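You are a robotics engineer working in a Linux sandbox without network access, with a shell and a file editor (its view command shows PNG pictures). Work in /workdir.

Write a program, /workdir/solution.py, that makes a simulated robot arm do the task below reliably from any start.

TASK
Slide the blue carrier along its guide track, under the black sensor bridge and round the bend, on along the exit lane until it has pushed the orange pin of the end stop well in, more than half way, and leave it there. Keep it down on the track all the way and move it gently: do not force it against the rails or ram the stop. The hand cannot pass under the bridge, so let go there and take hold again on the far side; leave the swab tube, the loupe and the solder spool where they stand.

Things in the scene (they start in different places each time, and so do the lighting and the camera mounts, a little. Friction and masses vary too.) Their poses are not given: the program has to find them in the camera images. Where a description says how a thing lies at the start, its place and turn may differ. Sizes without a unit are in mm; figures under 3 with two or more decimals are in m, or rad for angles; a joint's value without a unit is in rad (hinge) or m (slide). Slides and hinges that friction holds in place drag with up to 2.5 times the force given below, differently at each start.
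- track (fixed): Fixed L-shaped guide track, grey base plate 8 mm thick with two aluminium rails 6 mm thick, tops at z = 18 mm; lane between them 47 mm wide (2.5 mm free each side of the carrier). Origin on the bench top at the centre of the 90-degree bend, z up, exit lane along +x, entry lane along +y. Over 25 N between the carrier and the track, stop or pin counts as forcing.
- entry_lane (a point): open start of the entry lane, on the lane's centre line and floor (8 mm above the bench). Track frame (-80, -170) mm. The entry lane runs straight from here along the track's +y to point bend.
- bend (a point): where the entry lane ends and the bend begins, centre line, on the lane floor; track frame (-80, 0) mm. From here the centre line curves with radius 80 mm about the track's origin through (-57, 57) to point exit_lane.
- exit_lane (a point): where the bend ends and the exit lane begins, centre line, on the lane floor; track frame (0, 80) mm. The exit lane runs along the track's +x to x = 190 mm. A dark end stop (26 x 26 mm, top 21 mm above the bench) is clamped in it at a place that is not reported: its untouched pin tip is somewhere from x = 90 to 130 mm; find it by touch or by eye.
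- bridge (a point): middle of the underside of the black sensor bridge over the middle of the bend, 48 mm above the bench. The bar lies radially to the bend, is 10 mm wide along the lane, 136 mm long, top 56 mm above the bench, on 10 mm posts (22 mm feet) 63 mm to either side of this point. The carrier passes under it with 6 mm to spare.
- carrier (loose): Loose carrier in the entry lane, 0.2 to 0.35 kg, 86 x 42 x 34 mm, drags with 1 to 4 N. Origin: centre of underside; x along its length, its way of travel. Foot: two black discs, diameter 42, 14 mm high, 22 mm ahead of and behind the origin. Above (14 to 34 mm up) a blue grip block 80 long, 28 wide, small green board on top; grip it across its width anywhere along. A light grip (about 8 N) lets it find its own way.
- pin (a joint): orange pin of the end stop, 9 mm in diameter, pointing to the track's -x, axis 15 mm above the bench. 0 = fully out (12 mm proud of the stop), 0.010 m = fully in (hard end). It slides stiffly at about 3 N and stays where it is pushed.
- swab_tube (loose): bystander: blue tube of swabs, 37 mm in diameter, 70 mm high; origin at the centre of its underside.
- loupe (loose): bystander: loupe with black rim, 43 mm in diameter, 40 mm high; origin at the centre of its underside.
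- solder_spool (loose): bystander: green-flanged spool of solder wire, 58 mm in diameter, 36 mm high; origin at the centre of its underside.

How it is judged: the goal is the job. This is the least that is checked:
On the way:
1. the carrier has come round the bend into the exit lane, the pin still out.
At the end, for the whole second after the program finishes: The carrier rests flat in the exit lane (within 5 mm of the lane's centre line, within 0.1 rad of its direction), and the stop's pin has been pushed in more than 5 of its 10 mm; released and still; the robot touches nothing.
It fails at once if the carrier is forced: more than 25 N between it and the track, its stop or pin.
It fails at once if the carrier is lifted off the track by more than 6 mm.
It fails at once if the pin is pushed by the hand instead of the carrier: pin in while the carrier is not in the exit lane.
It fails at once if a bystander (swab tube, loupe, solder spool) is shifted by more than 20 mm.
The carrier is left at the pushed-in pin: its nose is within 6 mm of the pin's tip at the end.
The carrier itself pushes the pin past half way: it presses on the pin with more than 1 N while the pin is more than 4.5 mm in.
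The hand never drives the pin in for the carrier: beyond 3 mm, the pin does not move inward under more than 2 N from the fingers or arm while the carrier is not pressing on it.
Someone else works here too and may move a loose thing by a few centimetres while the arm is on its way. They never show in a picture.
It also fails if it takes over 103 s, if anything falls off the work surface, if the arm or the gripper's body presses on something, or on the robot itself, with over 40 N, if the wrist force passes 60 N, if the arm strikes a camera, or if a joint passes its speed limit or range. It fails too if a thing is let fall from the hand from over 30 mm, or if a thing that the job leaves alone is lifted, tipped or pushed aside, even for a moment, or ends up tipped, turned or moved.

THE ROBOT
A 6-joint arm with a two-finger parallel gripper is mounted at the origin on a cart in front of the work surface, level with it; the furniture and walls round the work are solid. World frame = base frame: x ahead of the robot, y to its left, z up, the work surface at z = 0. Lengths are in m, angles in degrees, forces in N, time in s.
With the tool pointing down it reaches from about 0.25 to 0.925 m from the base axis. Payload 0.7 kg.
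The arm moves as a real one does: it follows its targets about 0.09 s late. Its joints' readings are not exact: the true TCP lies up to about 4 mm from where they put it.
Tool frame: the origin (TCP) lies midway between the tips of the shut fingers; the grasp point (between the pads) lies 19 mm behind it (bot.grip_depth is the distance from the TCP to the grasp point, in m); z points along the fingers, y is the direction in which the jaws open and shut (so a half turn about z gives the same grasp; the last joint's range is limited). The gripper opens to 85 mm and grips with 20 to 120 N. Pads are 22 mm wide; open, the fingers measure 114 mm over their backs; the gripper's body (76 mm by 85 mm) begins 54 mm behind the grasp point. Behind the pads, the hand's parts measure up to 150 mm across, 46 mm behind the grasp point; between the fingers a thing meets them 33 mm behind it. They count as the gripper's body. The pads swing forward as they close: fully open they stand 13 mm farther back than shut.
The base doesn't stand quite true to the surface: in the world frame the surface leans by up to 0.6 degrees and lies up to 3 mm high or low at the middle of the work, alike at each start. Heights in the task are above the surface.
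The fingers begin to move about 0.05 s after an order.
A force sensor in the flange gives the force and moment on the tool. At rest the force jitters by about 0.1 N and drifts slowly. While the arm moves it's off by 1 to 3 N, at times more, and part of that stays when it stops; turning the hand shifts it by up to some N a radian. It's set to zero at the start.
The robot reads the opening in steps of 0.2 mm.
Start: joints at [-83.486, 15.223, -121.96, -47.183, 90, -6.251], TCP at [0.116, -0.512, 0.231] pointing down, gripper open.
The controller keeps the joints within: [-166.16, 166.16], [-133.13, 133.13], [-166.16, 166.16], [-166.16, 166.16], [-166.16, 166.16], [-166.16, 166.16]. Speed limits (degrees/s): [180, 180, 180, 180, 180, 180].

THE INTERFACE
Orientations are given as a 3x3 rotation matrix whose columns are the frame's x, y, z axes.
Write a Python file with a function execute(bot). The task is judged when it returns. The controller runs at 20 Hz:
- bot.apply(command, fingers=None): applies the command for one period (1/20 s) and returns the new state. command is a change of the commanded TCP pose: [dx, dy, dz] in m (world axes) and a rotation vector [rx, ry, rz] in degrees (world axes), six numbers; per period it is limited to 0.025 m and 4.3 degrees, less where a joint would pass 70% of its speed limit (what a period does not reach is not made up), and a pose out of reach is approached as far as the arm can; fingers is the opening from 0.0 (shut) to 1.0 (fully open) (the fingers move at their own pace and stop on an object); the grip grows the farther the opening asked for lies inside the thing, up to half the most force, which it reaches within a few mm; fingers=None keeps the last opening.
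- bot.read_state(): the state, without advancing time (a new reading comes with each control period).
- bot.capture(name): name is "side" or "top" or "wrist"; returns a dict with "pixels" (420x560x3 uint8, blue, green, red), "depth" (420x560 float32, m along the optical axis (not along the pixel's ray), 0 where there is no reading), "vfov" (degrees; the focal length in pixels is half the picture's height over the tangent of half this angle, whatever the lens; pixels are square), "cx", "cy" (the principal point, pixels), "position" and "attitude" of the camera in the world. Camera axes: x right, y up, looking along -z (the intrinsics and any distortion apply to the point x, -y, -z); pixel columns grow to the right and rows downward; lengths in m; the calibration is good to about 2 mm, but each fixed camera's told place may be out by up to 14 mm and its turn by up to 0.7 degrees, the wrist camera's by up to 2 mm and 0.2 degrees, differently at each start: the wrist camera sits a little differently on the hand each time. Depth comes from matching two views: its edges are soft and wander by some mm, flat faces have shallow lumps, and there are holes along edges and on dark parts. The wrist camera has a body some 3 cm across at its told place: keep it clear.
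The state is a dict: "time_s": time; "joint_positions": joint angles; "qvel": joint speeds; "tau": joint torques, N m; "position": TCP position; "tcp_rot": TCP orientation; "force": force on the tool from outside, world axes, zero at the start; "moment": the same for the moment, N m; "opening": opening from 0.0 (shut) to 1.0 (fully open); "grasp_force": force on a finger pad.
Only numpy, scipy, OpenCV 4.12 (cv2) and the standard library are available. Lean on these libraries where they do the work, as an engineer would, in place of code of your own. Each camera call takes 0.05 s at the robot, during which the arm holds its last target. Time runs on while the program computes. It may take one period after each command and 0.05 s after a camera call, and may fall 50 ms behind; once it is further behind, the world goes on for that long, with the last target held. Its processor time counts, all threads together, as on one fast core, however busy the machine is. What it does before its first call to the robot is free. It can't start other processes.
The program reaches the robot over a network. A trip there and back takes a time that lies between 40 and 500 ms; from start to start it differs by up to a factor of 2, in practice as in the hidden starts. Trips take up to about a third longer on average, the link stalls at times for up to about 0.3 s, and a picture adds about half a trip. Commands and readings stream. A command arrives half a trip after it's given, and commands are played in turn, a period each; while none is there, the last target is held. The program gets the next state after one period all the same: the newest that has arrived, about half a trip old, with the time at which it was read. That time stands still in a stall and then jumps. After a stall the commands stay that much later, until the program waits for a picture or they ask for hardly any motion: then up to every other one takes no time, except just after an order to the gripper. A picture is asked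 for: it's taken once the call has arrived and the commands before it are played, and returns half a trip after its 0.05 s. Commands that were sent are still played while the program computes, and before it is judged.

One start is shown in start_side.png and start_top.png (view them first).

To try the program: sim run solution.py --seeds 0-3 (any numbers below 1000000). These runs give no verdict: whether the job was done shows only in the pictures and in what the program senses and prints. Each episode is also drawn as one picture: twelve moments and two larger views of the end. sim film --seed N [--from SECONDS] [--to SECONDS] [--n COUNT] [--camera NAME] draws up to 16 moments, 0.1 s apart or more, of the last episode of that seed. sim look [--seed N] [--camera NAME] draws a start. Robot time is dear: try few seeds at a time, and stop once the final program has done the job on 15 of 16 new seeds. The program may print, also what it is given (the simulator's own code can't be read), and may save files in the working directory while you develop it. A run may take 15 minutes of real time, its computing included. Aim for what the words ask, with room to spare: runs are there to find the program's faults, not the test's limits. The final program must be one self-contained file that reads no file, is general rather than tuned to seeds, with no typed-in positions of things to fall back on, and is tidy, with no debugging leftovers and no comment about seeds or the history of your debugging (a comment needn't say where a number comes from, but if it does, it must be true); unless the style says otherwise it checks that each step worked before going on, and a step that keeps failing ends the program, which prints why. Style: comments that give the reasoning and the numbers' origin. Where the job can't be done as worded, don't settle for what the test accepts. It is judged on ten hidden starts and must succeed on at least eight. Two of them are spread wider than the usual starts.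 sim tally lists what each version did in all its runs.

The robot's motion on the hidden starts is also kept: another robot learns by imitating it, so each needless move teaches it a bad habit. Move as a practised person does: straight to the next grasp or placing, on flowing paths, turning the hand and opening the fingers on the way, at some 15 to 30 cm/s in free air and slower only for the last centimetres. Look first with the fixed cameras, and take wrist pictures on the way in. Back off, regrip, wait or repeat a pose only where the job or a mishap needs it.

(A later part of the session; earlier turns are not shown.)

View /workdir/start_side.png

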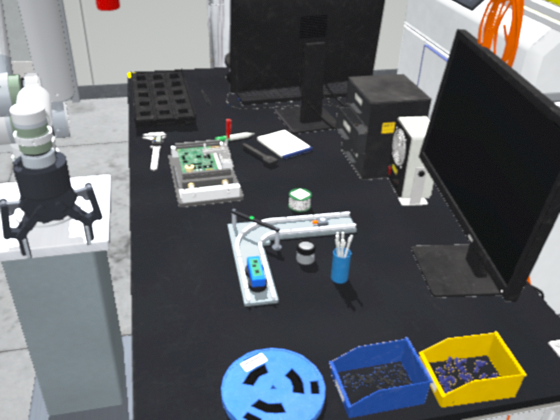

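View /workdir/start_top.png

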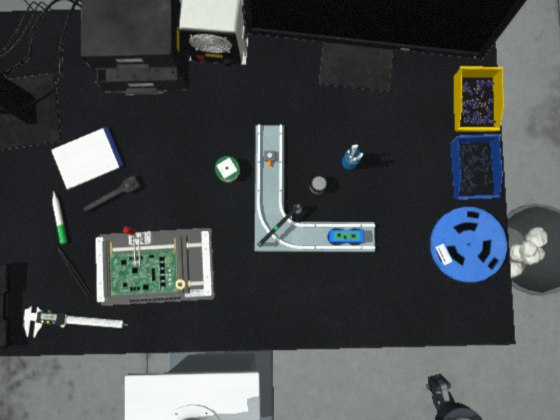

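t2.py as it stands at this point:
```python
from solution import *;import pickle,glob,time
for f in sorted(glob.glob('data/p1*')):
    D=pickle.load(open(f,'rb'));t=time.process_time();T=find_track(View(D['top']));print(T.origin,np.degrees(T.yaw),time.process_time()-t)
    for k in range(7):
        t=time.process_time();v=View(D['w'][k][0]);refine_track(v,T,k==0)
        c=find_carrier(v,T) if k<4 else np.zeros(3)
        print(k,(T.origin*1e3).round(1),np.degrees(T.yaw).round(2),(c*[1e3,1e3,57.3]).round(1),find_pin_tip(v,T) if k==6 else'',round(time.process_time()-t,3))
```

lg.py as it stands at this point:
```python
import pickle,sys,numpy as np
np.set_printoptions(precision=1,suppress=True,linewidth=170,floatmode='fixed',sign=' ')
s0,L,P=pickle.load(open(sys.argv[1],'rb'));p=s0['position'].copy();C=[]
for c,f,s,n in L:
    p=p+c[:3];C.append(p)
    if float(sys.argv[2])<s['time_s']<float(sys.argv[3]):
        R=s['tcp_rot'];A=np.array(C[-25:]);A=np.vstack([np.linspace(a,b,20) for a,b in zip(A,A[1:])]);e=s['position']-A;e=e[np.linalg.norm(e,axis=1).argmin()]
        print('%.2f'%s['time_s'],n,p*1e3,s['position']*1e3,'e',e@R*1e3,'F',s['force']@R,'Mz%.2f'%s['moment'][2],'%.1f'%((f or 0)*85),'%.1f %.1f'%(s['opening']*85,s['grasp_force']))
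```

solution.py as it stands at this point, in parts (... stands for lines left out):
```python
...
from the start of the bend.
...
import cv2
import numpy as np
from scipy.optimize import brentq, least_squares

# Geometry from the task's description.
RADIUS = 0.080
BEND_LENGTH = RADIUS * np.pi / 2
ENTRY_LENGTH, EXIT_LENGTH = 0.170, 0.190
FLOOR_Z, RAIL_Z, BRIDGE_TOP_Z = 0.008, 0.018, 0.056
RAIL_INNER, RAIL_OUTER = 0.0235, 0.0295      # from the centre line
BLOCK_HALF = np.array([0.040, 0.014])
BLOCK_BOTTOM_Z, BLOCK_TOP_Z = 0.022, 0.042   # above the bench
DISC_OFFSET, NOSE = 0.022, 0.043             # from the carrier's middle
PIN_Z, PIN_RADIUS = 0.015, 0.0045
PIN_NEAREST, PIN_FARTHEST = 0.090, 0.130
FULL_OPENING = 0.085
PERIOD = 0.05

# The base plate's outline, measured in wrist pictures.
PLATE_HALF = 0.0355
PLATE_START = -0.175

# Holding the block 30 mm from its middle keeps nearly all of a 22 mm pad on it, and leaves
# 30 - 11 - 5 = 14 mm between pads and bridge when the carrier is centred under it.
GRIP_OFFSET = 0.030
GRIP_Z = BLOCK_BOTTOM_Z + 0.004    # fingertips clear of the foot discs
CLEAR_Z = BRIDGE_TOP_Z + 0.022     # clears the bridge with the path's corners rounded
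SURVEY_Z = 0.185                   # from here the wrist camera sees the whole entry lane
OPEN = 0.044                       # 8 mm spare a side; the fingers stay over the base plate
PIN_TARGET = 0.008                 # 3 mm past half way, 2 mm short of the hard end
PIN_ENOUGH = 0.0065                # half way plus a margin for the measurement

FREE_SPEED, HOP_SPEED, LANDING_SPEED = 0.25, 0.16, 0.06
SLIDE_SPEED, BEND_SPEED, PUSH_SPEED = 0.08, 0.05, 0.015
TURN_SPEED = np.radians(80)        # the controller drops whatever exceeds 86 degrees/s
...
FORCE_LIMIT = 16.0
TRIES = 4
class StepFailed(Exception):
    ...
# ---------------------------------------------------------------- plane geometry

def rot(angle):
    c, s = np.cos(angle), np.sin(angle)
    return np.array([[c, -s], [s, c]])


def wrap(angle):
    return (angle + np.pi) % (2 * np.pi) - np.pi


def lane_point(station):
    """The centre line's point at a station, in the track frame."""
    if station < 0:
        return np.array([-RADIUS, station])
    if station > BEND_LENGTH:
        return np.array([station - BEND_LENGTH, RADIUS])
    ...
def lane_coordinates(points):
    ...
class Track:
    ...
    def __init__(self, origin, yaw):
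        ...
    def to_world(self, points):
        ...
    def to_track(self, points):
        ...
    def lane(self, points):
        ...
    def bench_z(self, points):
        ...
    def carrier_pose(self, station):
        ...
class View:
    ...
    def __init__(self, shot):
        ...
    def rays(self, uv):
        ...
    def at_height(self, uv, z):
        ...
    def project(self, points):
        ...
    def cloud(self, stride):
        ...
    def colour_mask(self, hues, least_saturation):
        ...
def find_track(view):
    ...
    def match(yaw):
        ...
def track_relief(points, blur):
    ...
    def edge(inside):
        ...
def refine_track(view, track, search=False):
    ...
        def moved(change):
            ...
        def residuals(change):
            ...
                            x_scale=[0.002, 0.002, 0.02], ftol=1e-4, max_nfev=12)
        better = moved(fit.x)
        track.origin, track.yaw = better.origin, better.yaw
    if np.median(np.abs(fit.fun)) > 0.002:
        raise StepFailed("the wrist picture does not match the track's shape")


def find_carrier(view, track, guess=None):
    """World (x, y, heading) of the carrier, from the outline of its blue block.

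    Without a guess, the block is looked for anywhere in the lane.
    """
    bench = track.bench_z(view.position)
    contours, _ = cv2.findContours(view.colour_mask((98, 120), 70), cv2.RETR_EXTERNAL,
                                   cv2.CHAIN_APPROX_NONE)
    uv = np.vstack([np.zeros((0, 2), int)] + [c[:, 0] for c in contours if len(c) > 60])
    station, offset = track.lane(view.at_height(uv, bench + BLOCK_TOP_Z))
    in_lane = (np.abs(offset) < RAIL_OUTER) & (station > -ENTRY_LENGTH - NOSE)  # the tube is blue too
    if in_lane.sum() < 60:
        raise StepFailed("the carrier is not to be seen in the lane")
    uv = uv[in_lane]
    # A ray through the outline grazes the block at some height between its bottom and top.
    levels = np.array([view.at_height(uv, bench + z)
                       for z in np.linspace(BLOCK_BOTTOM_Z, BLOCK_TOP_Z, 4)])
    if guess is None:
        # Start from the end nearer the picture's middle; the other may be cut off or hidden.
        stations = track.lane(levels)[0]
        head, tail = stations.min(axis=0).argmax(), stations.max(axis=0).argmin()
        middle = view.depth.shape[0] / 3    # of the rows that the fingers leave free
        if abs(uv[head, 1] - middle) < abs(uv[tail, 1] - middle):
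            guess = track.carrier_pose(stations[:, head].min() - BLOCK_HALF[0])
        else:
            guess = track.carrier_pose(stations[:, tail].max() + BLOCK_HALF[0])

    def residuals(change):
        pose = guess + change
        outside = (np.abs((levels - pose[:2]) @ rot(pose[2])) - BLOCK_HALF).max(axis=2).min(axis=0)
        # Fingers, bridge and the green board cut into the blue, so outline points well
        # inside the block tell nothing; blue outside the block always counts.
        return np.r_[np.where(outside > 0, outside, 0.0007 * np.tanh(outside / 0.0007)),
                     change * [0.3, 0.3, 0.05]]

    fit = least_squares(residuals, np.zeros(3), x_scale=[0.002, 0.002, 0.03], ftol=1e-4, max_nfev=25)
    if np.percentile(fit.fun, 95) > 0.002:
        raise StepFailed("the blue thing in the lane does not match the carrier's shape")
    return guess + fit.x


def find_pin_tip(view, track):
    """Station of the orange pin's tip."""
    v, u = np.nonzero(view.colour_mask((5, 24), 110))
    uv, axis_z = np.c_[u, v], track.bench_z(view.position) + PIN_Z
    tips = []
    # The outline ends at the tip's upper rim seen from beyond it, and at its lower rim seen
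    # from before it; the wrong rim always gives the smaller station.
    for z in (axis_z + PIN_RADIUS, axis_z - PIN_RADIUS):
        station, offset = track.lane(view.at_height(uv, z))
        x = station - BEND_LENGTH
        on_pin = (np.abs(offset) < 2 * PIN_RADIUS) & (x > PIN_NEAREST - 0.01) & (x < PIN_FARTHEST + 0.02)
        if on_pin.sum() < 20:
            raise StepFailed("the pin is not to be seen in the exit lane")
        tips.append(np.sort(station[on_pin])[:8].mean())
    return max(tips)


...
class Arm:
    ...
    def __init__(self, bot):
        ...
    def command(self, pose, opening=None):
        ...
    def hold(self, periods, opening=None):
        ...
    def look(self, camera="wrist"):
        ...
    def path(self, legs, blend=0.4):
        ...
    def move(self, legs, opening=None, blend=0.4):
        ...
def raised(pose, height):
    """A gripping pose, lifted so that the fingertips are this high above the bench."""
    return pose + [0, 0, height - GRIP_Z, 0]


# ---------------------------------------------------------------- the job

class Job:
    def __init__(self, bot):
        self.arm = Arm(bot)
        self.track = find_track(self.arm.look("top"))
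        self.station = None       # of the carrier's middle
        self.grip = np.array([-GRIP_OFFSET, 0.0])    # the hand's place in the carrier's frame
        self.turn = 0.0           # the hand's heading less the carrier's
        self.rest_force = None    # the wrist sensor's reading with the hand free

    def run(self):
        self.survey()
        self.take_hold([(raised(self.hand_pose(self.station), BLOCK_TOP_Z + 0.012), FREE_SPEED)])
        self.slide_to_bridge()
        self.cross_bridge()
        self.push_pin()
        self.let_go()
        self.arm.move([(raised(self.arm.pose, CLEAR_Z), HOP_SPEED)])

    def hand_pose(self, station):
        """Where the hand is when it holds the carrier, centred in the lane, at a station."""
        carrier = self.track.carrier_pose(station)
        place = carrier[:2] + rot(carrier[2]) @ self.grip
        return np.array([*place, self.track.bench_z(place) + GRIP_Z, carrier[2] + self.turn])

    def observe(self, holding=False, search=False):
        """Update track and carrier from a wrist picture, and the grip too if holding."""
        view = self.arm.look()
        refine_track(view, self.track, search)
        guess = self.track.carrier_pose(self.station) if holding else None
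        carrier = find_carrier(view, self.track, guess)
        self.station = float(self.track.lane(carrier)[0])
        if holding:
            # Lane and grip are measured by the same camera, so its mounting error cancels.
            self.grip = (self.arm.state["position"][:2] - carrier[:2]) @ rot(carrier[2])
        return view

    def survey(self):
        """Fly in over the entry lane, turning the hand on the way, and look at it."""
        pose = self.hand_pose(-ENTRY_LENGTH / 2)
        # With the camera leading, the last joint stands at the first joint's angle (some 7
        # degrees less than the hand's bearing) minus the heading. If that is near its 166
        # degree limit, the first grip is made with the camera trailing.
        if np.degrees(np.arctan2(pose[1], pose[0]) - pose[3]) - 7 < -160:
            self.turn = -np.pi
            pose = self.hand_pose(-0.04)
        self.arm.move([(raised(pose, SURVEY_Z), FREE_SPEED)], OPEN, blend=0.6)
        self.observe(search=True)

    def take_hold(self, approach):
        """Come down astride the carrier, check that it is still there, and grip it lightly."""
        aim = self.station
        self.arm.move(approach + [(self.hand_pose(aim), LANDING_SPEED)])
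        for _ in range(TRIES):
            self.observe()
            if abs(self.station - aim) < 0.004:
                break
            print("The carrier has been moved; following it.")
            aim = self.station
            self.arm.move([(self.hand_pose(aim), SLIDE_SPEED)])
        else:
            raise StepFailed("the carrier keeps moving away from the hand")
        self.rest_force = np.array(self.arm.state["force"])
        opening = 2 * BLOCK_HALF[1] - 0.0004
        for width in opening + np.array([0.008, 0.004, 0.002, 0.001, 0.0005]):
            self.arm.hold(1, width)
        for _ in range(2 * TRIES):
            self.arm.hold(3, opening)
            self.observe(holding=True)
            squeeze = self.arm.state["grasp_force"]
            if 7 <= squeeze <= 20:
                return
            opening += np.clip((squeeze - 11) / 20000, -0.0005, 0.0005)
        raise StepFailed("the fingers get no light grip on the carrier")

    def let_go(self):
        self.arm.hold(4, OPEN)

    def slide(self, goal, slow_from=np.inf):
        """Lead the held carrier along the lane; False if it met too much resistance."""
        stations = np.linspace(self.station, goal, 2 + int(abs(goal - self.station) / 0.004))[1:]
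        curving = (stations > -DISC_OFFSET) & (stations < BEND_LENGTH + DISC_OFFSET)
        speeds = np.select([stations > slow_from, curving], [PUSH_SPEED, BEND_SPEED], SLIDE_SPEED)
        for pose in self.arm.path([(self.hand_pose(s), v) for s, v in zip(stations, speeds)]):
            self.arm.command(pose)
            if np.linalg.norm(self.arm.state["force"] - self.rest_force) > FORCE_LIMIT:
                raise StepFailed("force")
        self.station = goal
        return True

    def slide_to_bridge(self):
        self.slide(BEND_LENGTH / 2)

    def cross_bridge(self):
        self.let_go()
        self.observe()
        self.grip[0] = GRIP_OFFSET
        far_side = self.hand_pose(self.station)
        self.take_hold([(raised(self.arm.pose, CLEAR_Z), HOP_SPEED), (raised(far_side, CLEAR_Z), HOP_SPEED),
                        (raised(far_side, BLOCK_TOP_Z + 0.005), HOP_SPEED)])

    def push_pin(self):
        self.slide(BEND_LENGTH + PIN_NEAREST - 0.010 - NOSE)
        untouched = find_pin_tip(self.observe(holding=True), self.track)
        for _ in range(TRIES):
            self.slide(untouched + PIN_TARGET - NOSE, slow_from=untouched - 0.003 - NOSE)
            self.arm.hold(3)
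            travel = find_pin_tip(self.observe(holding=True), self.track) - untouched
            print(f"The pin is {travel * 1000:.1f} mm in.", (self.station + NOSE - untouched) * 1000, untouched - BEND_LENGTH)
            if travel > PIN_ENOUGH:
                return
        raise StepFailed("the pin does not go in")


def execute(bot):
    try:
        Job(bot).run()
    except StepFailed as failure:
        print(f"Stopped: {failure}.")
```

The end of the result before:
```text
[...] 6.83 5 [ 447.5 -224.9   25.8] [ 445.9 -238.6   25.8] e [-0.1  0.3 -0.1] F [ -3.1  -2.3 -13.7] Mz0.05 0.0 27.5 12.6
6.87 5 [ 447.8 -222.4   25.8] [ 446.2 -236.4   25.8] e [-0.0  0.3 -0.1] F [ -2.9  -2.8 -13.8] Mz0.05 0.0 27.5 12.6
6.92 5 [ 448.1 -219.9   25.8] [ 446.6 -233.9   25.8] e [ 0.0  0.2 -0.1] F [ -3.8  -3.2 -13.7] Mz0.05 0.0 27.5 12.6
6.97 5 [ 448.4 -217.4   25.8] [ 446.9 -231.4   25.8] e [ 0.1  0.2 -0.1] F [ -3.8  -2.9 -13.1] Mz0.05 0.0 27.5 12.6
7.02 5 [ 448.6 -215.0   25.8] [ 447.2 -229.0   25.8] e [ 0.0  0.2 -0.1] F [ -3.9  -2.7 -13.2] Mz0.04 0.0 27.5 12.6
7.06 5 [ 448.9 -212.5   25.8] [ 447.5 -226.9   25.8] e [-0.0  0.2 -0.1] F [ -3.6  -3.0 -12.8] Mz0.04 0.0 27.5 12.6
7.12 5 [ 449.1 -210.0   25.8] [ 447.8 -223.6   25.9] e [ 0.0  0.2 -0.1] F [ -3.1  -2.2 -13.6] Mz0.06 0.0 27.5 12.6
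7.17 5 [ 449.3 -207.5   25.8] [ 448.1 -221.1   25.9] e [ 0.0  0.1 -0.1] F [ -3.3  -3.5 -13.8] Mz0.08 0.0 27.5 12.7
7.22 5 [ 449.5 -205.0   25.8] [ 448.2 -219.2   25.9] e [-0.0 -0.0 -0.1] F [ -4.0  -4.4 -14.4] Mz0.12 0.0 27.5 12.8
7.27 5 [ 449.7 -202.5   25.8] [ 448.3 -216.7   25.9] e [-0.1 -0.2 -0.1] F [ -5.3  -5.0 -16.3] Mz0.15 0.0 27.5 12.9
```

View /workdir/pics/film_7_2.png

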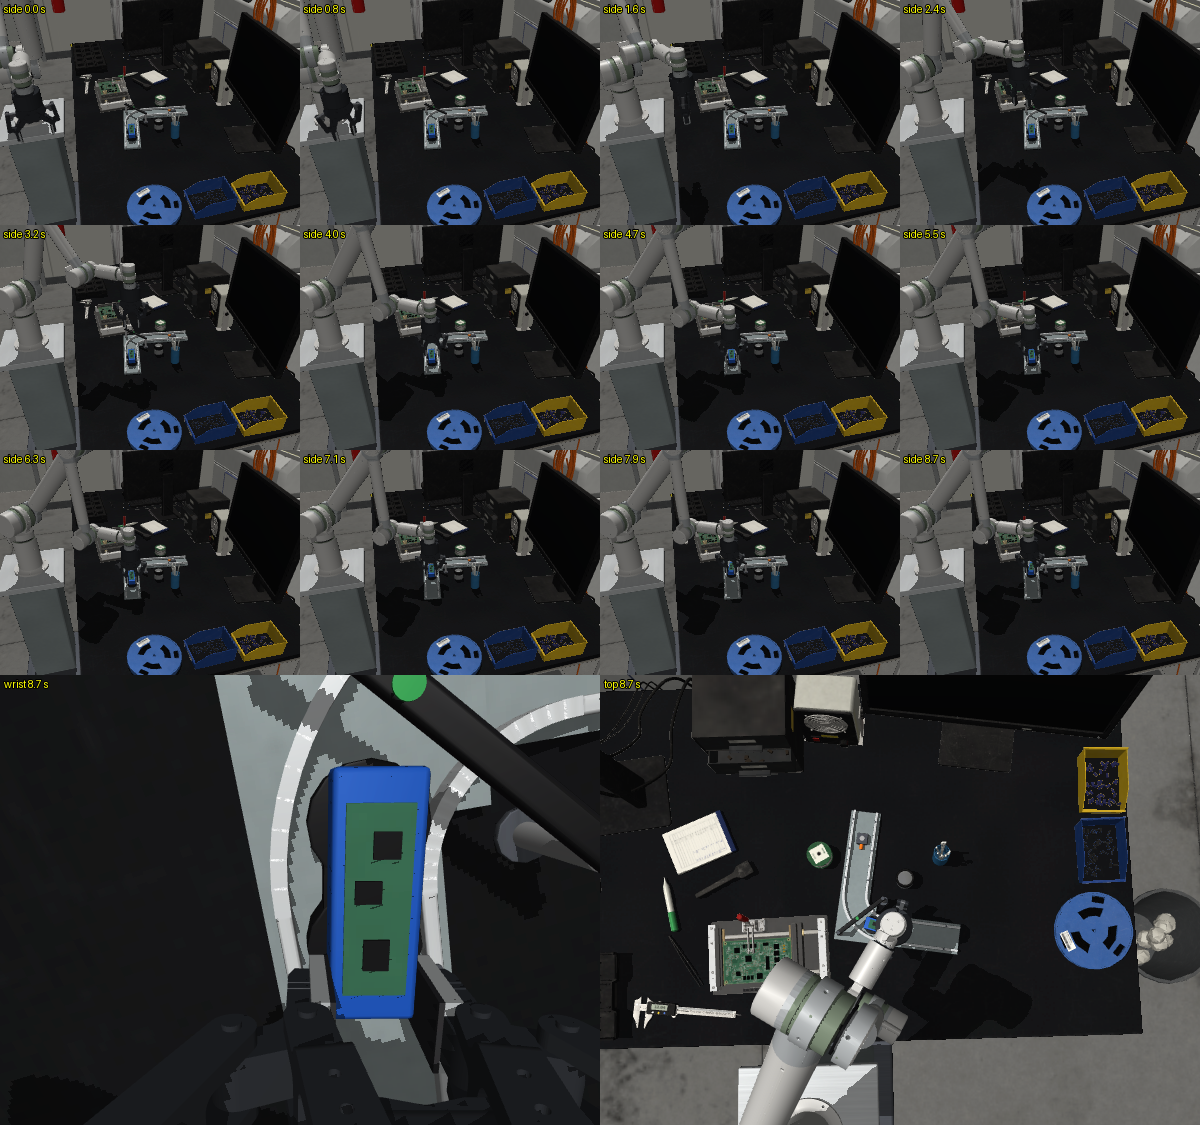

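```bash
cd /workdir; python3 - <<'E'
s=open('solution.py').read()
a=s.index("def find_carrier");b=s.index("def find_pin_tip")
s=s[:a]+'''def find_carrier(view, track):
    """World (x, y, heading) of the carrier, from the outline of its blue block."""
    bench = track.bench_z(view.position)
    contours, _ = cv2.findContours(view.colour_mask(BLUE_HUES, 70), cv2.RETR_EXTERNAL,
                                   cv2.CHAIN_APPROX_NONE)
    uv = np.vstack([np.zeros((0, 2), int)] + [c[:, 0] for c in contours if len(c) > 60])
    station, offset = track.lane(view.at_height(uv, bench + BLOCK_TOP_Z))
    # Other things on the bench are blue too, so only the lane counts.
    usable = (np.abs(offset) < RAIL_OUTER) & (station > -ENTRY_LENGTH - DISC_OFFSET)
    # Where the picture's border or the bridge cuts the block off, it would pass for an end.
    usable &= ((uv > 1) & (uv < np.array(view.depth.shape[::-1]) - 2)).all(axis=1)
    for z in (BRIDGE_UNDER_Z, BRIDGE_TOP_Z):
        from_bar = track.to_track(view.at_height(uv, bench + z)).sum(axis=1) / np.sqrt(2)
        usable &= np.abs(from_bar) > BRIDGE_HALF + 0.002
    uv = uv[usable]
    if len(uv) < 60:
        raise StepFailed("the carrier is not to be seen in the lane")
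    # A ray through the outline grazes the block at some height between its bottom and top.
    levels = np.array([view.at_height(uv, bench + z)
                       for z in np.linspace(BLOCK_BOTTOM_Z, BLOCK_TOP_Z, 4)])

    def residuals(pose, guess):
        outside = (np.abs((levels - pose[:2]) @ rot(pose[2])) - BLOCK_HALF).max(axis=2).min(axis=0)
        # The fingers and the green board cut into the blue, so outline points more than
        # two pixels inside the block tell nothing; blue outside the block always counts.
        return np.r_[np.where(outside > 0, outside, 0.0007 * np.tanh(outside / 0.0007)),
                     (pose - guess) * [0.3, 0.3, 0.1]]

    # Either end may be hidden, so fit from each and keep the better.
    stations = track.lane(levels)[0]
    guesses = [track.carrier_pose(stations.min(axis=0).max() - BLOCK_HALF[0]),
               track.carrier_pose(stations.max(axis=0).min() + BLOCK_HALF[0])]
    fits = [least_squares(residuals, guess, args=(guess,), x_scale=[0.002, 0.002, 0.03],
                          ftol=1e-3, max_nfev=15) for guess in guesses]
    fit = min(fits, key=lambda each: each.cost)
    if np.percentile(fit.fun, 95) > 0.002:
        raise StepFailed("the blue thing in the lane does not match the carrier's shape")
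    return fit.x


'''+s[b:]
a=s.index("class Job:")
s=s[:a]+'''class Job:
    def __init__(self, bot):
        self.arm = Arm(bot)
        self.track = find_track(self.arm.look("top"))
        self.station = None       # of the carrier's middle
        self.grip = np.array([-GRIP_OFFSET, 0.0])    # the hand's place in the carrier's frame
        self.tail_turn = 0.0      # the hand's heading less the carrier's, when at its tail
        self.opening = OPEN       # as last ordered
        self.rest_force = None    # the wrist sensor's reading with the hand free
        self.pin_out = None       # station of the untouched pin's tip

    def run(self):
        self.survey()
        # Two holds do the job, one at each end; further ones make up for a slip or a jam.
        for _ in range(2 + TRIES):
            self.straddle()
            self.close_fingers()
            if self.at_head():
                done = self.push_pin()
            else:
                self.slide(BRIDGE_STATION)
                done = False
            self.arm.hold(4, OPEN)
            if done:
                self.withdraw()
                return
            self.observe()
        raise StepFailed("the carrier keeps jamming or slipping from the fingers")

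    def at_head(self):
        return self.grip[0] > 0

    def hand_pose(self, station):
        """Where the hand is when it holds the carrier, centred in the lane, at a station."""
        carrier = self.track.carrier_pose(station)
        place = carrier[:2] + rot(carrier[2]) @ self.grip
        heading = carrier[2] + (0.0 if self.at_head() else self.tail_turn)
        return np.array([*place, self.track.bench_z(place) + GRIP_Z, heading])

    def observe(self, holding=False, search=False):
        """Update track and carrier from a wrist picture, and the grip too if holding."""
        view = self.arm.look()
        refine_track(view, self.track, search)
        carrier = find_carrier(view, self.track)
        self.station = float(self.track.lane(carrier)[0])
        if holding:
            # Lane and grip are measured by the same camera, so its mounting error cancels.
            self.grip = (self.arm.state["position"][:2] - carrier[:2]) @ rot(carrier[2])
        return view

    def survey(self):
        """Fly in over the entry lane, turning the hand on the way, and look at it."""
        pose = self.hand_pose(-ENTRY_LENGTH / 2)
        # With the camera leading, the last joint stands at the first joint's angle (some 7
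        # degrees less than the hand's bearing) minus the heading. If that is near its 166
        # degree limit, the tail is held with the camera trailing; the hand then looks from
        # farther along, to bring the camera over the lane.
        if np.degrees(np.arctan2(pose[1], pose[0]) - pose[3]) - 7 < -161:
            self.tail_turn = -np.pi
            pose = self.hand_pose(-0.04)
        self.arm.move([(raised(pose, SURVEY_Z), FREE_SPEED)], OPEN, blend=0.6)
        self.observe(search=True)

    def straddle(self):
        """Set the open fingers astride the carrier, and check that it is still there."""
        for _ in range(TRIES):
            aim = self.station
            # 5 mm short of centred, the head can still be taken with 9 mm to spare.
            self.grip[0] = GRIP_OFFSET if aim > BRIDGE_STATION - 0.005 else -GRIP_OFFSET
            here, target = self.arm.pose, self.hand_pose(aim)
            above = raised(target, BLOCK_TOP_Z + 0.010)
            if here[2] > above[2]:
                legs = [(above, FREE_SPEED)]
            elif (self.track.lane(here)[0] > BRIDGE_STATION) != self.at_head():
                legs = [(pose, HOP_SPEED)
                        for pose in (raised(here, CLEAR_Z), raised(target, CLEAR_Z), above)]
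            else:
                legs = []
            self.arm.move(legs + [(target, LANDING_SPEED)])
            self.observe()
            if abs(self.station - aim) < 0.004:    # a pad still has 17 mm on the block
                return
            print("The carrier has been moved; following it.")
        raise StepFailed("the carrier is never where the hand comes down")

    def close_fingers(self):
        """Grip lightly: the pads then slip before the carrier can be forced."""
        self.rest_force = np.array(self.arm.state["force"])
        self.opening = 2 * BLOCK_HALF[1] - GRIP_FORCE / GRIP_STIFFNESS
        for spare in (0.008, 0.004, 0.002, 0.001):    # ease in, so that the pads do not slap it
            self.arm.hold(1, self.opening + spare)
        for _ in range(2 * TRIES):
            self.arm.hold(4, self.opening)
            self.observe(holding=True)
            excess = self.arm.state["grasp_force"] - GRIP_FORCE
            if abs(excess) < 4:
                return
            self.opening += np.clip(excess / GRIP_STIFFNESS, -0.0005, 0.0005)
        raise StepFailed("the fingers get no light grip on the carrier")

    def slide(self, goal, slow_from=np.inf):
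        """Lead the held carrier along the lane; False if it met too much resistance."""
        stations = np.linspace(self.station, goal, 2 + int(abs(goal - self.station) / 0.004))[1:]
        curving = (stations > -DISC_OFFSET) & (stations < BEND_LENGTH + DISC_OFFSET)
        speeds = np.select([stations > slow_from, curving], [PUSH_SPEED, BEND_SPEED], SLIDE_SPEED)
        # Keep the height at which the carrier is held, whatever the bench's latest fit says.
        height = self.arm.pose[2] - self.track.bench_z(self.arm.pose)
        legs = [(raised(self.hand_pose(s), height), v) for s, v in zip(stations, speeds)]
        give = np.zeros(2)    # how far the hand has yielded: sideways, upward
        for pose in self.arm.path(legs):
            sideways = rot(pose[3])[:, 1]
            self.arm.command(pose + [*sideways * give[0], give[1], 0])
            force = self.arm.state["force"] - self.rest_force
            if np.linalg.norm(force) > FORCE_LIMIT:
                print("The carrier meets too much resistance; stopping to look.")
                return False
            load = np.array([force[:2] @ sideways, force[2]])
            excess = load - np.clip(load, EASY_LOAD_LOW, EASY_LOAD_HIGH)
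            give = np.clip(give + YIELD_RATE * excess * PERIOD, -MOST_GIVE, MOST_GIVE)
        return True

    def push_pin(self):
        """Draw the carrier up to the pin and press it in; True once it is seen to be in."""
        if self.pin_out is None:
            # The pin's 3 N is lost in the force sensor's error, so it is found by eye, from
            # 8 mm short of the nearest place where it can be.
            if not self.slide(BEND_LENGTH + PIN_NEAREST - 0.008 - NOSE):
                return False
            self.pin_out = find_pin_tip(self.observe(holding=True), self.track)
        contact = self.pin_out - NOSE
        for _ in range(TRIES):
            free = self.slide(contact + PIN_TARGET, slow_from=contact - 0.002)
            self.arm.hold(2)    # the arm lags its target
            if find_pin_tip(self.observe(holding=True), self.track) - self.pin_out > PIN_ENOUGH:
                return True
            if not free or self.grip[0] > BLOCK_HALF[0]:
                break
            print("The pin is not far enough in; gripping a little harder.")
            self.opening -= 3.0 / GRIP_STIFFNESS
            self.arm.hold(2, self.opening)
        return False

    def withdraw(self):
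        """Lift the hand clear and check that the carrier has stayed at the pushed-in pin."""
        self.arm.move([(raised(self.arm.pose, CLEAR_Z), HOP_SPEED)])
        tip = find_pin_tip(self.observe(), self.track)
        gap = tip - self.station - NOSE
        if gap > 0.004:
            raise StepFailed(f"the carrier was left {gap * 1000:.0f} mm from the pin")
        print(f"Done: the carrier rests at the pin, which is {(tip - self.pin_out) * 1000:.1f} mm in.")


def execute(bot):
    try:
        Job(bot).run()
    except StepFailed as failure:
        print(f"Stopped: {failure}.")
'''
s=s.replace("brentq, ","").replace('''def wrap(angle):
    return (angle + np.pi) % (2 * np.pi) - np.pi


''','').replace("(5, 24), 110","ORANGE_HUES, 110")
s=s.replace("FLOOR_Z, RAIL_Z, BRIDGE_TOP_Z = 0.008, 0.018, 0.056\n","FLOOR_Z, RAIL_Z = 0.008, 0.018\nBRIDGE_STATION, BRIDGE_HALF = BEND_LENGTH / 2, 0.005\nBRIDGE_UNDER_Z, BRIDGE_TOP_Z = 0.048, 0.056\n")
s=s.replace("# The base plate's outline, measured in wrist pictures.","# The base plate's outline and the colours (OpenCV hue), read from wrist pictures.").replace("PLATE_START = -0.175\n","PLATE_START = -0.175\nBLUE_HUES, ORANGE_HUES = (98, 120), (5, 24)\n")
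s=s.replace("OPEN = 0.044                       # 8 mm spare a side; the fingers stay over the base plate","OPEN = 0.048                       # 10 mm spare a side: the arm strays 4 mm as it comes down")
s=s.replace("TRIES = 4\n",'''GRIP_FORCE = 10.0                  # near the 8 N advised, with a little more for the pin
GRIP_STIFFNESS = 20e3              # measured: pad force per opening asked inside the block
# Sideways and upward loads within these bands are left alone: they lie within the sensor's
# error, and a slight press keeps the carrier down. Beyond them the hand yields, slowly enough
# (m/s per N) not to hunt against stiff rails and floor with readings half a second old.
EASY_LOAD_LOW, EASY_LOAD_HIGH = np.array([-3.0, 0.0]), np.array([3.0, 2.5])
YIELD_RATE = np.array([1.5e-4, 0.5e-4])
MOST_GIVE = np.array([0.003, 0.0015])
TRIES = 3
''')
open('solution.py','w').write(s)
E
python3 t2.py | head -5; cat solution.py harness.py > dev.py; sim run dev.py --seeds 2;python3 lg.py data/r_375237.pkl 5 30 | awk 'NR%2'
```

```text
[ 0.545 -0.19 ] -10.000000000000002 0.07799199400000001
0 [ 532.5 -194.6] -8.45 [ 440.  -271.9   81.5]  0.114
1 [ 532.4 -196. ] -8.51 [ 439.9 -272.    81.4]  0.039
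2 [ 532.  -195.8] -8.34 [ 439.6 -272.4   81.5]  0.044
3 [ 532.2 -195.5] -8.35 [ 439.4 -272.2   81.3]  0.042
seed 2: ran (19.73 s, 0.12 s of it while the program computed)
  peaks (forces smoothed over 0.04 s; joint_speed as a share of its limit): {'wrist_N': 16.09, 'joint_speed': 0.31}
  printed:
    t2.99 {'search': True} o [ 532.6 -194.9] yaw -8.50 st -89.0 grip [-30.   0.] bz -0.9 err [-0.6 -0.8  1.2] op 47.9 gf 0.0 cpu 0.12
    t4.58 {} o [ 532.3 -195.3] yaw -8.50 st -89.6 grip [-30.   0.] bz -0.6 err [ 0.3 -0.4  0.6] op 47.9 gf 0.0 cpu 0.06
    t5.21 {'holding': True} o [ 532.3 -195.4] yaw -8.54 st -89.7 grip [-29.1  -0.7] bz -0.6 err [ 0.1 -0.4  0.6] op 27.7 gf 8.5 cpu 0.07
    The carrier meets too much resistance; stopping to look.
    t6.46 {} o [ 532.1 -195.8] yaw -8.35 st -40.0 grip [-29.1  -0.7] bz -0.3 err [-1.4 -0.8 -1.3] op 47.9 gf 0.0 cpu 0.05
    t7.17 {} o [ 532.  -196.2] yaw -8.38 st -39.7 grip [-30.   -0.7] bz -0.4 err [0.1 1.2 0.3] op 47.9 gf 0.0 cpu 0.06
    t7.75 {'holding': True} o [ 532.2 -195.5] yaw -8.44 st -40.5 grip [-30.1  -0.7] bz -0.4 err [ 0.1 -0.2  0.6] op 27.7 gf 8.7 cpu 0.05
    t10.53 {} o [ 530.5 -194.9] yaw -8.89 st 62.1 grip [-30.1  -0.7] bz -0.0 err [-0.5  0.1  0.6] op 47.9 gf 0.0 cpu 0.05
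    t12.39 {} o [ 530.9 -195.3] yaw -8.64 st 61.9 grip [30.  -0.7] bz 0.0 err [0.4 0.  0.5] op 47.9 gf 0.0 cpu 0.03
    t12.97 {'holding': True} o [ 530.8 -195.2] yaw -8.67 st 61.7 grip [31.2 -0.3] bz 0.1 err [ 0.6 -0.   0.6] op 27.7 gf 8.3 cpu 0.04
    t15.54 {'holding': True} o [ 531.  -193.8] yaw -8.46 st 162.6 grip [31.4 -0.7] bz -0.1 err [-2.3 -1.1  0.3] op 27.7 gf 8.7 cpu 0.06
    t17.18 {'holding': True} o [ 531. -194.] yaw -8.45 st 189.9 grip [31.3 -0.7] bz -0.1 err [-1.6 -1.6  0.2] op 27.7 gf 9.0 cpu 0.05
    t18.32 {} o [ 531. -194.] yaw -8.49 st 190.2 grip [31.3 -0.7] bz -0.1 err [ 0.1 -0.3  0.7] op 47.9 gf 0.0 cpu 0.05
    Done: the carrier rests at the pin, which is 7.5 mm in.
    data/r_375237.pkl
seed 2 drawn, picture: /workdir/pics/film_8_2.png
1 run
5.27 4 [ 435.9 -300.6   25.1] [ 436.0 -301.1   25.7] e [-0.4  0.1 -0.0] F [ 2.7 -3.3 -2.5] Mz0.06 0.0 27.7 8.5
5.36 4 [ 436.3 -299.1   25.1] [ 436.0 -301.1   25.7] e [-0.4  0.1 -0.0] F [ 2.7 -3.4 -2.7] Mz0.06 0.0 27.7 8.5
5.46 4 [ 437.2 -294.3   25.1] [ 435.9 -301.1   25.7] e [-0.3  0.1 -0.0] F [ 1.7 -1.8 -1.4] Mz0.04 0.0 27.7 8.4
5.55 4 [ 438.4 -287.0   25.1] [ 435.5 -300.8   25.7] e [-0.1 -0.3 -0.0] F [ 0.6 -2.1 -1.6] Mz0.01 0.0 27.7 8.4
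5.66 4 [ 439.6 -279.1   25.1] [ 435.8 -297.2   25.7] e [-0.0 -0.8 -0.6] F [-2.0 -3.3 -4.8] Mz0.02 0.0 27.7 9.0
5.76 4 [ 440.8 -271.2   25.2] [ 437.6 -290.0   25.7] e [-0.0 -0.2 -0.6] F [ -3.2  -2.6 -10.6] Mz0.03 0.0 27.7 9.5
5.85 4 [ 441.9 -263.2   25.3] [ 439.2 -283.0   25.7] e [ 0.1  0.3 -0.5] F [ -4.2  -3.5 -12.1] Mz0.03 0.0 27.7 9.7
5.96 4 [ 443.1 -255.3   25.3] [ 440.9 -274.8   25.7] e [-0.0  0.7 -0.5] F [ -3.9  -4.2 -15.3] Mz0.02 0.0 27.7 10.2
6.06 4 [ 444.3 -247.4   25.4] [ 442.2 -267.0   25.7] e [ 0.1  0.9 -0.5] F [ -4.6  -3.4 -16.0] Mz0.02 0.0 27.7 10.1
6.16 4 [ 444.3 -247.4   25.4] [ 443.4 -259.0   25.7] e [-0.0  0.8 -0.4] F [ -3.6  -2.9 -15.0] Mz0.03 48.0 27.7 10.1
6.27 4 [ 444.3 -247.4   25.4] [ 443.3 -250.7   24.8] e [ 0.0 -0.5  0.6] F [ 0.2 -2.5 -0.6] Mz-0.00 48.0 33.6 0.0
6.57 5 [ 444.3 -247.9   25.4] [ 443.1 -247.8   24.2] e [ 0.1 -1.2  1.3] F [ 0.8 -3.2  0.5] Mz0.00 0.0 47.9 0.0
6.65 5 [ 444.0 -249.8   25.5] [ 443.4 -247.7   24.7] e [ 0.0 -0.9  0.7] F [ 0.9 -3.3  0.5] Mz0.00 0.0 47.9 0.0
6.77 5 [ 443.6 -252.2   25.6] [ 443.4 -247.7   25.1] e [ 0.1 -0.9  0.3] F [ 1.3 -2.3  0.7] Mz0.02 0.0 47.9 0.0
6.86 5 [ 443.5 -253.4   25.6] [ 443.1 -247.5   25.1] e [ 0.0 -1.2  0.4] F [ 1.4 -2.6 -0.2] Mz0.01 0.0 47.9 0.0
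6.96 5 [ 443.4 -253.5   25.6] [ 443.2 -249.0   25.3] e [ 0.0 -0.9  0.2] F [ 1.9 -2.9 -0.2] Mz0.02 0.0 47.9 0.0
7.26 6 [ 443.4 -253.5   25.6] [ 443.5 -252.9   26.0] e [-0.0 -0.1 -0.4] F [ 1.5 -3.8 -0.1] Mz0.02 31.5 47.9 0.0
7.37 6 [ 443.4 -253.5   25.6] [ 443.4 -253.4   26.1] e [ 0.0 -0.0 -0.4] F [ 2.2 -3.8  0.0] Mz0.03 28.5 40.9 0.0
7.46 6 [ 443.4 -253.5   25.6] [ 443.4 -253.6   26.1] e [-0.1 -0.0 -0.5] F [ 2.4 -3.5  0.1] Mz0.03 27.5 29.8 0.0
7.57 6 [ 443.4 -253.5   25.6] [ 443.6 -253.7   26.2] e [-0.2  0.2 -0.6] F [ 2.8 -4.3 -3.2] Mz0.01 27.5 27.7 8.6
7.83 7 [ 443.5 -252.9   25.6] [ 443.6 -253.7   26.2] e [-0.2  0.2 -0.6] F [ 2.7 -4.0 -3.2] Mz0.02 0.0 27.7 8.7
7.94 7 [ 444.0 -249.8   25.7] [ 443.6 -253.7   26.2] e [-0.2  0.2 -0.6] F [ 2.7 -3.9 -3.1] Mz0.01 0.0 27.7 8.7
8.04 7 [ 444.9 -243.7   25.7] [ 443.6 -253.7   26.2] e [-0.2  0.2 -0.6] F [ 2.5 -3.2  0.7] Mz0.01 0.0 27.7 8.5
8.15 7 [ 445.8 -237.1   25.7] [ 444.1 -252.8   26.3] e [-0.0  0.5 -0.6] F [-0.5 -2.7  1.2] Mz0.01 0.0 27.7 8.4
8.24 7 [ 446.6 -231.6   25.7] [ 445.0 -247.2   26.3] e [ 0.1  0.6 -0.6] F [ 0.9 -3.4  1.8] Mz0.01 0.0 27.7 8.5
8.35 7 [ 447.3 -226.6   25.8] [ 445.9 -238.6   26.3] e [-0.1  0.3 -0.6] F [ 1.2 -3.1  0.9] Mz0.01 0.0 27.7 8.5
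8.45 7 [ 447.9 -221.7   25.8] [ 446.8 -232.0   26.3] e [ 0.0  0.3 -0.6] F [-0.1 -1.5  1.8] Mz0.03 0.0 27.7 8.5
8.53 7 [ 448.4 -216.7   25.8] [ 447.5 -227.4   26.3] e [-0.0  0.3 -0.6] F [ 1.2 -2.5  1.0] Mz0.01 0.0 27.7 8.5
8.64 7 [ 448.9 -211.7   25.8] [ 448.1 -222.1   26.3] e [ 0.0  0.2 -0.6] F [-0.6 -1.6  1.2] Mz0.00 0.0 27.7 8.5
8.74 7 [ 449.3 -206.7   25.8] [ 448.6 -217.1   26.4] e [ 0.1  0.2 -0.6] F [ 0.5 -1.6  1.9] Mz0.01 0.0 27.7 8.5
8.85 7 [ 449.7 -201.8   25.8] [ 449.1 -211.7   26.4] e [-0.0  0.2 -0.6] F [ 0.2 -3.6  0.1] Mz0.02 0.0 27.7 8.5
8.95 7 [ 450.0 -196.8   25.8] [ 449.6 -206.7   26.4] e [ 0.0  0.2 -0.6] F [ 0.1 -4.0  1.6] Mz0.03 0.0 27.7 8.5
9.03 7 [ 450.3 -191.8   25.9] [ 449.9 -202.5   26.4] e [ 0.1  0.2 -0.6] F [ 0.1 -3.9  1.7] Mz0.02 0.0 27.7 8.5
9.14 7 [ 450.7 -186.8   25.9] [ 450.2 -197.1   26.4] e [ 0.0  0.2 -0.6] F [-1.5 -1.8  1.3] Mz0.00 0.0 27.7 8.5
9.25 7 [ 451.4 -181.9   25.9] [ 450.5 -191.7   26.5] e [ 0.0  0.2 -0.6] F [ 0.9 -2.5  1.1] Mz0.03 0.0 27.7 8.5
9.35 7 [ 452.4 -177.0   25.9] [ 451.0 -186.7   26.5] e [ 0.1  0.2 -0.6] F [ 0.8 -2.3 -0.9] Mz0.03 0.0 27.7 8.5
9.44 7 [ 453.7 -172.1   25.9] [ 451.6 -182.2   26.5] e [ 0.0  0.3 -0.6] F [ 0.1 -1.7  0.0] Mz0.02 0.0 27.7 8.5
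9.55 7 [ 455.3 -167.4   25.9] [ 452.7 -176.9   26.5] e [ 0.1  0.2 -0.6] F [ 0.2 -2.3  0.9] Mz0.02 0.0 27.7 8.5
9.62 7 [ 457.1 -162.8   26.0] [ 453.5 -173.7   26.5] e [ 0.1  0.2 -0.6] F [-1.3 -3.2  0.3] Mz0.04 0.0 27.7 8.5
9.73 7 [ 459.2 -158.3   26.0] [ 455.2 -168.1   26.5] e [ 0.1  0.2 -0.6] F [-1.4 -2.3  0.4] Mz0.05 0.0 27.7 8.4
9.85 7 [ 461.2 -154.6   26.0] [ 456.4 -164.9   26.6] e [ 0.0  0.1 -0.6] F [-0.9 -2.6  0.6] Mz0.02 0.0 27.7 8.5
9.94 7 [ 462.3 -152.6   26.0] [ 457.4 -161.9   26.6] e [-0.0 -0.1 -0.6] F [-1.9 -2.8  0.2] Mz0.05 0.0 27.7 8.4
10.05 7 [ 462.6 -152.2   26.0] [ 459.2 -157.1   26.6] e [-0.2 -0.6 -0.6] F [-0.7 -2.2 -2.0] Mz0.02 0.0 27.7 8.6
10.15 7 [ 462.6 -152.1   26.0] [ 460.3 -153.5   26.6] e [-0.5 -1.1 -0.6] F [-1.8 -2.5 -1.0] Mz-0.00 48.0 27.7 8.7
10.24 7 [ 462.6 -152.1   26.0] [ 460.9 -152.0   26.6] e [-0.6 -1.4 -0.6] F [-2.3 -1.3 -2.8] Mz-0.00 48.0 27.7 8.8
10.58 8 [ 462.6 -152.1   26.2] [ 462.3 -152.1   26.6] e [-0.3 -0.2 -0.4] F [-0.4 -1.9  0.4] Mz-0.01 0.0 47.9 0.0
10.68 8 [ 462.6 -152.1   29.4] [ 462.4 -152.2   26.7] e [-0.2 -0.0  0.0] F [ 0.4 -2.4  0.2] Mz-0.01 0.0 47.9 0.0
10.78 8 [ 462.6 -152.1   39.2] [ 462.3 -152.2   26.8] e [-0.2 -0.1  0.0] F [ 0.2 -2.5  0.4] Mz-0.01 0.0 47.9 0.0
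10.88 8 [ 462.7 -152.1   53.9] [ 462.0 -152.0   30.0] e [-0.4 -0.4 -0.1] F [-0.6 -3.1  1.2] Mz0.00 0.0 47.9 0.0
10.97 8 [ 464.4 -150.7   67.7] [ 462.0 -152.0   39.8] e [-0.4 -0.4  0.1] F [ 0.6 -2.9 -0.0] Mz-0.01 0.0 47.9 0.0
11.07 8 [ 470.7 -145.8   75.8] [ 462.3 -152.1   54.7] e [-0.4 -0.2 -0.0] F [ 0.3 -2.5 -1.3] Mz-0.00 0.0 47.9 0.0
11.18 8 [ 481.6 -137.3   78.0] [ 465.4 -150.7   70.1] e [-0.4  0.6 -0.3] F [-1.0 -2.4 -0.3] Mz-0.02 0.0 47.9 0.0
11.28 8 [ 493.8 -127.7   77.8] [ 472.0 -146.1   77.7] e [-0.5  1.1 -1.6] F [-0.1 -3.9 -1.9] Mz-0.01 0.0 47.9 0.0
11.38 8 [ 503.6 -120.0   74.3] [ 483.0 -137.5   80.3] e [ 0.1  1.1 -2.3] F [-1.9 -0.9  0.2] Mz-0.00 0.0 47.9 0.0
11.47 8 [ 508.2 -116.4   64.9] [ 496.0 -127.9   81.6] e [ 0.5  1.6 -4.0] F [ 0.2 -2.4 -0.9] Mz0.01 0.0 47.9 0.0
11.58 8 [ 509.1 -115.8   53.6] [ 505.7 -119.5   76.2] e [ 2.0  0.9 -1.9] F [ 1.2 -1.8  0.8] Mz-0.00 0.0 47.9 0.0
11.68 8 [ 509.1 -115.8   45.3] [ 508.7 -115.9   64.7] e [ 0.6 -0.1 -0.1] F [ 0.1 -2.6  0.2] Mz-0.00 0.0 47.9 0.0
11.78 8 [ 509.1 -115.8   39.1] [ 509.0 -115.5   53.2] e [ 0.0 -0.2 -0.1] F [ 0.2 -2.3 -1.2] Mz-0.00 0.0 47.9 0.0
11.88 8 [ 509.1 -115.8   33.3] [ 509.1 -115.6   44.6] e [ 0.2 -0.1 -0.1] F [-0.2 -1.7 -0.2] Mz-0.01 0.0 47.9 0.0
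11.97 8 [ 509.1 -115.8   28.7] [ 509.5 -115.7   39.1] e [ 0.4  0.2 -0.0] F [ 1.0 -2.6 -1.3] Mz-0.00 0.0 47.9 0.0
12.08 8 [ 509.1 -115.8   26.6] [ 509.7 -115.8   33.3] e [ 0.5  0.4 -0.1] F [ 0.7 -2.8  0.3] Mz-0.01 0.0 47.9 0.0
12.18 8 [ 509.1 -115.8   26.2] [ 509.5 -115.7   28.9] e [ 0.3  0.2  0.0] F [ 1.2 -2.5 -0.4] Mz0.01 0.0 47.9 0.0
12.48 9 [ 509.1 -115.8   26.2] [ 509.5 -115.7   26.7] e [ 0.4  0.3  0.0] F [ 0.4 -2.2 -0.4] Mz0.01 31.5 47.9 0.0
12.57 9 [ 509.1 -115.8   26.2] [ 509.5 -115.7   26.7] e [ 0.4  0.3  0.0] F [ 0.4 -2.2 -0.4] Mz-0.01 28.5 43.2 0.0
12.68 9 [ 509.1 -115.8   26.2] [ 509.5 -115.7   26.7] e [ 0.4  0.3  0.0] F [ 0.1 -2.4 -0.5] Mz0.00 27.5 29.8 0.0
12.79 9 [ 509.1 -115.8   26.2] [ 509.6 -115.8   26.9] e [ 0.4  0.4  0.0] F [-0.9 -3.0 -2.5] Mz0.00 27.5 27.7 8.2
13.08 10 [ 509.4 -115.6   26.2] [ 509.6 -115.8   26.9] e [ 0.4  0.4  0.0] F [-0.8 -2.9 -2.6] Mz-0.01 0.0 27.7 8.3
13.18 10 [ 511.3 -115.1   26.2] [ 509.6 -115.8   26.8] e [ 0.4  0.4 -0.0] F [-0.9 -3.0 -3.0] Mz0.00 0.0 27.7 8.3
13.28 10 [ 515.1 -114.1   26.2] [ 509.6 -115.8   26.9] e [ 0.4  0.4  0.0] F [ 0.5 -2.6 -2.2] Mz0.02 0.0 27.7 8.3
13.38 10 [ 520.0 -113.3   26.3] [ 510.2 -116.1   26.8] e [-0.2  0.6 -0.6] F [-2.2 -4.1 -7.6] Mz-0.00 0.0 27.7 9.0
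13.47 10 [ 524.9 -112.7   26.3] [ 513.0 -116.3   26.9] e [-0.5  1.5 -0.6] F [-0.6 -3.0  0.6] Mz-0.01 0.0 27.7 8.1
13.57 10 [ 529.9 -112.5   26.3] [ 518.0 -115.6   26.9] e [-0.7  1.9 -0.6] F [-1.2 -2.5  1.8] Mz-0.00 0.0 27.7 8.2
13.68 10 [ 534.9 -112.6   26.3] [ 523.1 -115.1   26.8] e [-0.7  2.1 -0.6] F [-0.7 -3.4 -0.3] Mz-0.01 0.0 27.7 8.4
13.78 10 [ 539.9 -113.0   26.3] [ 527.7 -114.7   26.8] e [-0.8  2.0 -0.6] F [-1.7 -4.8 -1.6] Mz-0.04 0.0 27.7 8.5
13.88 10 [ 544.8 -113.7   26.3] [ 532.6 -114.6   26.8] e [-0.7  1.9 -0.5] F [-2.5 -7.8 -3.5] Mz-0.07 0.0 27.7 8.7
13.98 10 [ 549.7 -114.7   26.3] [ 537.6 -114.8   26.8] e [-0.8  1.8 -0.5] F [-1.5 -7.7 -2.5] Mz-0.07 0.0 27.7 8.6
14.07 10 [ 554.6 -115.8   26.3] [ 542.1 -115.2   26.8] e [-0.7  1.8 -0.5] F [-1.7 -8.0 -4.1] Mz-0.10 0.0 27.7 8.8
14.18 10 [ 559.4 -117.0   26.3] [ 547.5 -116.1   26.8] e [-0.6  1.7 -0.5] F [-2.2 -8.2 -3.7] Mz-0.09 0.0 27.7 8.7
14.28 10 [ 564.3 -118.2   26.3] [ 552.0 -117.1   26.8] e [-0.6  1.7 -0.5] F [-2.9 -8.2 -1.8] Mz-0.10 0.0 27.7 8.7
14.38 10 [ 569.2 -119.3   26.3] [ 557.3 -118.2   26.8] e [-0.5  1.6 -0.5] F [-2.3 -8.5 -2.4] Mz-0.11 0.0 27.7 8.7
14.47 10 [ 574.1 -120.3   26.4] [ 561.7 -119.2   26.8] e [-0.3  1.5 -0.5] F [-3.4 -8.1 -3.5] Mz-0.11 0.0 27.7 8.8
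14.58 10 [ 579.0 -121.2   26.4] [ 567.0 -120.3   26.8] e [-0.2  1.4 -0.5] F [ -4.4 -10.2  -3.5] Mz-0.12 0.0 27.7 8.8
14.68 10 [ 583.9 -122.1   26.4] [ 571.9 -121.2   26.8] e [-0.1  1.3 -0.4] F [-3.9 -8.7 -3.6] Mz-0.11 0.0 27.7 8.8
14.78 10 [ 589.0 -123.0   26.4] [ 576.8 -122.1   26.8] e [-0.1  1.3 -0.4] F [-5.3 -8.7 -3.9] Mz-0.13 0.0 27.7 8.8
14.88 10 [ 595.1 -123.9   26.4] [ 581.7 -123.0   26.8] e [-0.1  1.2 -0.4] F [-4.5 -8.9 -3.2] Mz-0.11 0.0 27.7 8.8
14.97 10 [ 602.3 -125.0   26.4] [ 586.5 -123.8   26.8] e [-0.0  1.2 -0.4] F [-5.7 -7.9 -3.9] Mz-0.12 0.0 27.7 8.8
15.08 10 [ 608.6 -125.9   26.4] [ 593.1 -124.8   26.8] e [ 0.0  1.2 -0.4] F [-5.6 -8.4 -3.6] Mz-0.12 0.0 27.7 8.8
15.18 10 [ 611.7 -126.3   26.4] [ 599.6 -125.8   26.8] e [ 0.0  1.3 -0.4] F [-5.3 -8.5 -3.0] Mz-0.11 0.0 27.7 8.7
15.28 10 [ 612.3 -126.3   26.4] [ 606.3 -126.8   26.8] e [-0.0  1.3 -0.4] F [-4.3 -8.6 -3.4] Mz-0.11 0.0 27.7 8.7
15.59 11 [ 612.4 -126.3   26.4] [ 610.0 -127.4   26.8] e [-0.0  1.3 -0.3] F [-3.9 -7.8 -4.2] Mz-0.11 0.0 27.7 8.7
15.68 11 [ 614.0 -126.3   26.4] [ 610.0 -127.4   26.8] e [-0.0  1.3 -0.3] F [-3.6 -7.8 -4.1] Mz-0.10 0.0 27.7 8.7
15.79 11 [ 618.7 -126.8   26.4] [ 610.1 -127.4   26.8] e [ 0.0  1.3 -0.4] F [-4.2 -8.2 -3.2] Mz-0.10 0.0 27.7 8.6
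15.88 11 [ 624.7 -127.5   26.5] [ 611.6 -127.6   26.8] e [ 0.1  1.3 -0.3] F [-3.6 -7.0 -2.7] Mz-0.09 0.0 27.7 8.6
15.99 11 [ 628.7 -128.0   26.5] [ 616.7 -128.4   26.8] e [ 0.1  1.8 -0.3] F [-3.4 -4.1 -1.9] Mz-0.07 0.0 27.7 8.5
16.09 11 [ 630.6 -128.3   26.5] [ 623.2 -129.3   26.8] e [ 0.0  2.0 -0.3] F [-2.1 -4.4  0.2] Mz-0.03 0.0 27.7 8.3
16.19 11 [ 632.1 -128.5   26.5] [ 627.8 -129.9   26.8] e [-0.0  2.0 -0.3] F [-0.3 -2.0  0.6] Mz0.00 0.0 27.7 8.3
16.28 11 [ 633.6 -128.7   26.5] [ 629.5 -130.0   26.7] e [-0.0  1.8 -0.3] F [-9.8 -0.4 -8.9] Mz0.01 0.0 27.7 9.6
16.38 11 [ 635.0 -128.9   26.5] [ 630.5 -130.1   26.8] e [-0.0  1.8 -0.3] F [-9.5  0.2 -5.8] Mz-0.02 0.0 27.7 9.1
16.48 11 [ 636.5 -129.2   26.5] [ 631.9 -130.3   26.8] e [ 0.0  1.8 -0.3] F [-8.8  0.1 -6.1] Mz-0.01 0.0 27.7 9.1
16.59 11 [ 637.8 -129.3   26.5] [ 633.5 -130.5   26.8] e [ 0.0  1.8 -0.3] F [-9.2 -0.3 -6.0] Mz-0.02 0.0 27.7 9.1
16.68 11 [ 638.4 -129.4   26.5] [ 634.9 -130.7   26.8] e [ 0.0  1.8 -0.3] F [-9.6  0.1 -4.9] Mz-0.01 0.0 27.7 9.0
16.79 11 [ 638.6 -129.5   26.5] [ 636.2 -130.9   26.8] e [-0.0  1.8 -0.3] F [-9.1  0.6 -5.1] Mz-0.02 0.0 27.7 9.0
16.79 11 [ 638.6 -129.5   26.5] [ 636.2 -130.9   26.8] e [-0.0  1.8 -0.3] F [-9.1  0.6 -5.1] Mz-0.02 0.0 27.7 9.0
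17.19 12 [ 638.6 -129.5   26.5] [ 637.0 -131.0   26.8] e [-0.0  1.8 -0.3] F [-9.2  0.4 -5.5] Mz-0.02 48.0 27.7 9.0
17.33 12 [ 638.6 -129.5   26.5] [ 637.0 -131.0   26.8] e [-0.0  1.8 -0.3] F [-9.5  0.2 -5.2] Mz-0.01 48.0 27.7 9.0
17.44 12 [ 638.6 -129.5   26.7] [ 637.9 -131.0   27.0] e [-0.4  1.6 -0.3] F [-1.0 -1.0  1.3] Mz-0.02 0.0 37.1 0.0
17.54 12 [ 638.6 -129.5   30.0] [ 638.4 -130.6   27.1] e [-0.0  1.2 -0.0] F [-0.5 -1.6  0.6] Mz-0.01 0.0 47.9 0.0
17.63 12 [ 638.6 -129.5   39.7] [ 638.4 -130.3   27.0] e [-0.0  0.8  0.0] F [-0.6 -1.0  0.4] Mz-0.01 0.0 47.9 0.0
17.74 12 [ 638.6 -129.5   54.4] [ 637.6 -129.8   26.9] e [ 0.0  0.4 -0.4] F [-0.4 -0.8  1.5] Mz-0.01 0.0 47.9 0.0
17.83 12 [ 638.6 -129.5   68.2] [ 637.1 -129.5   33.5] e [-1.5  0.3  0.1] F [ 0.0 -2.2  1.2] Mz-0.00 0.0 47.9 0.0
17.94 12 [ 638.6 -129.5   76.2] [ 637.6 -129.6   50.6] e [-1.0  0.3 -0.2] F [-0.4 -0.7  0.6] Mz-0.01 0.0 47.9 0.0
18.02 12 [ 638.6 -129.5   78.4] [ 638.3 -129.7   64.1] e [-0.2  0.3  0.1] F [-1.1  0.1 -1.2] Mz-0.02 0.0 47.9 0.0
```

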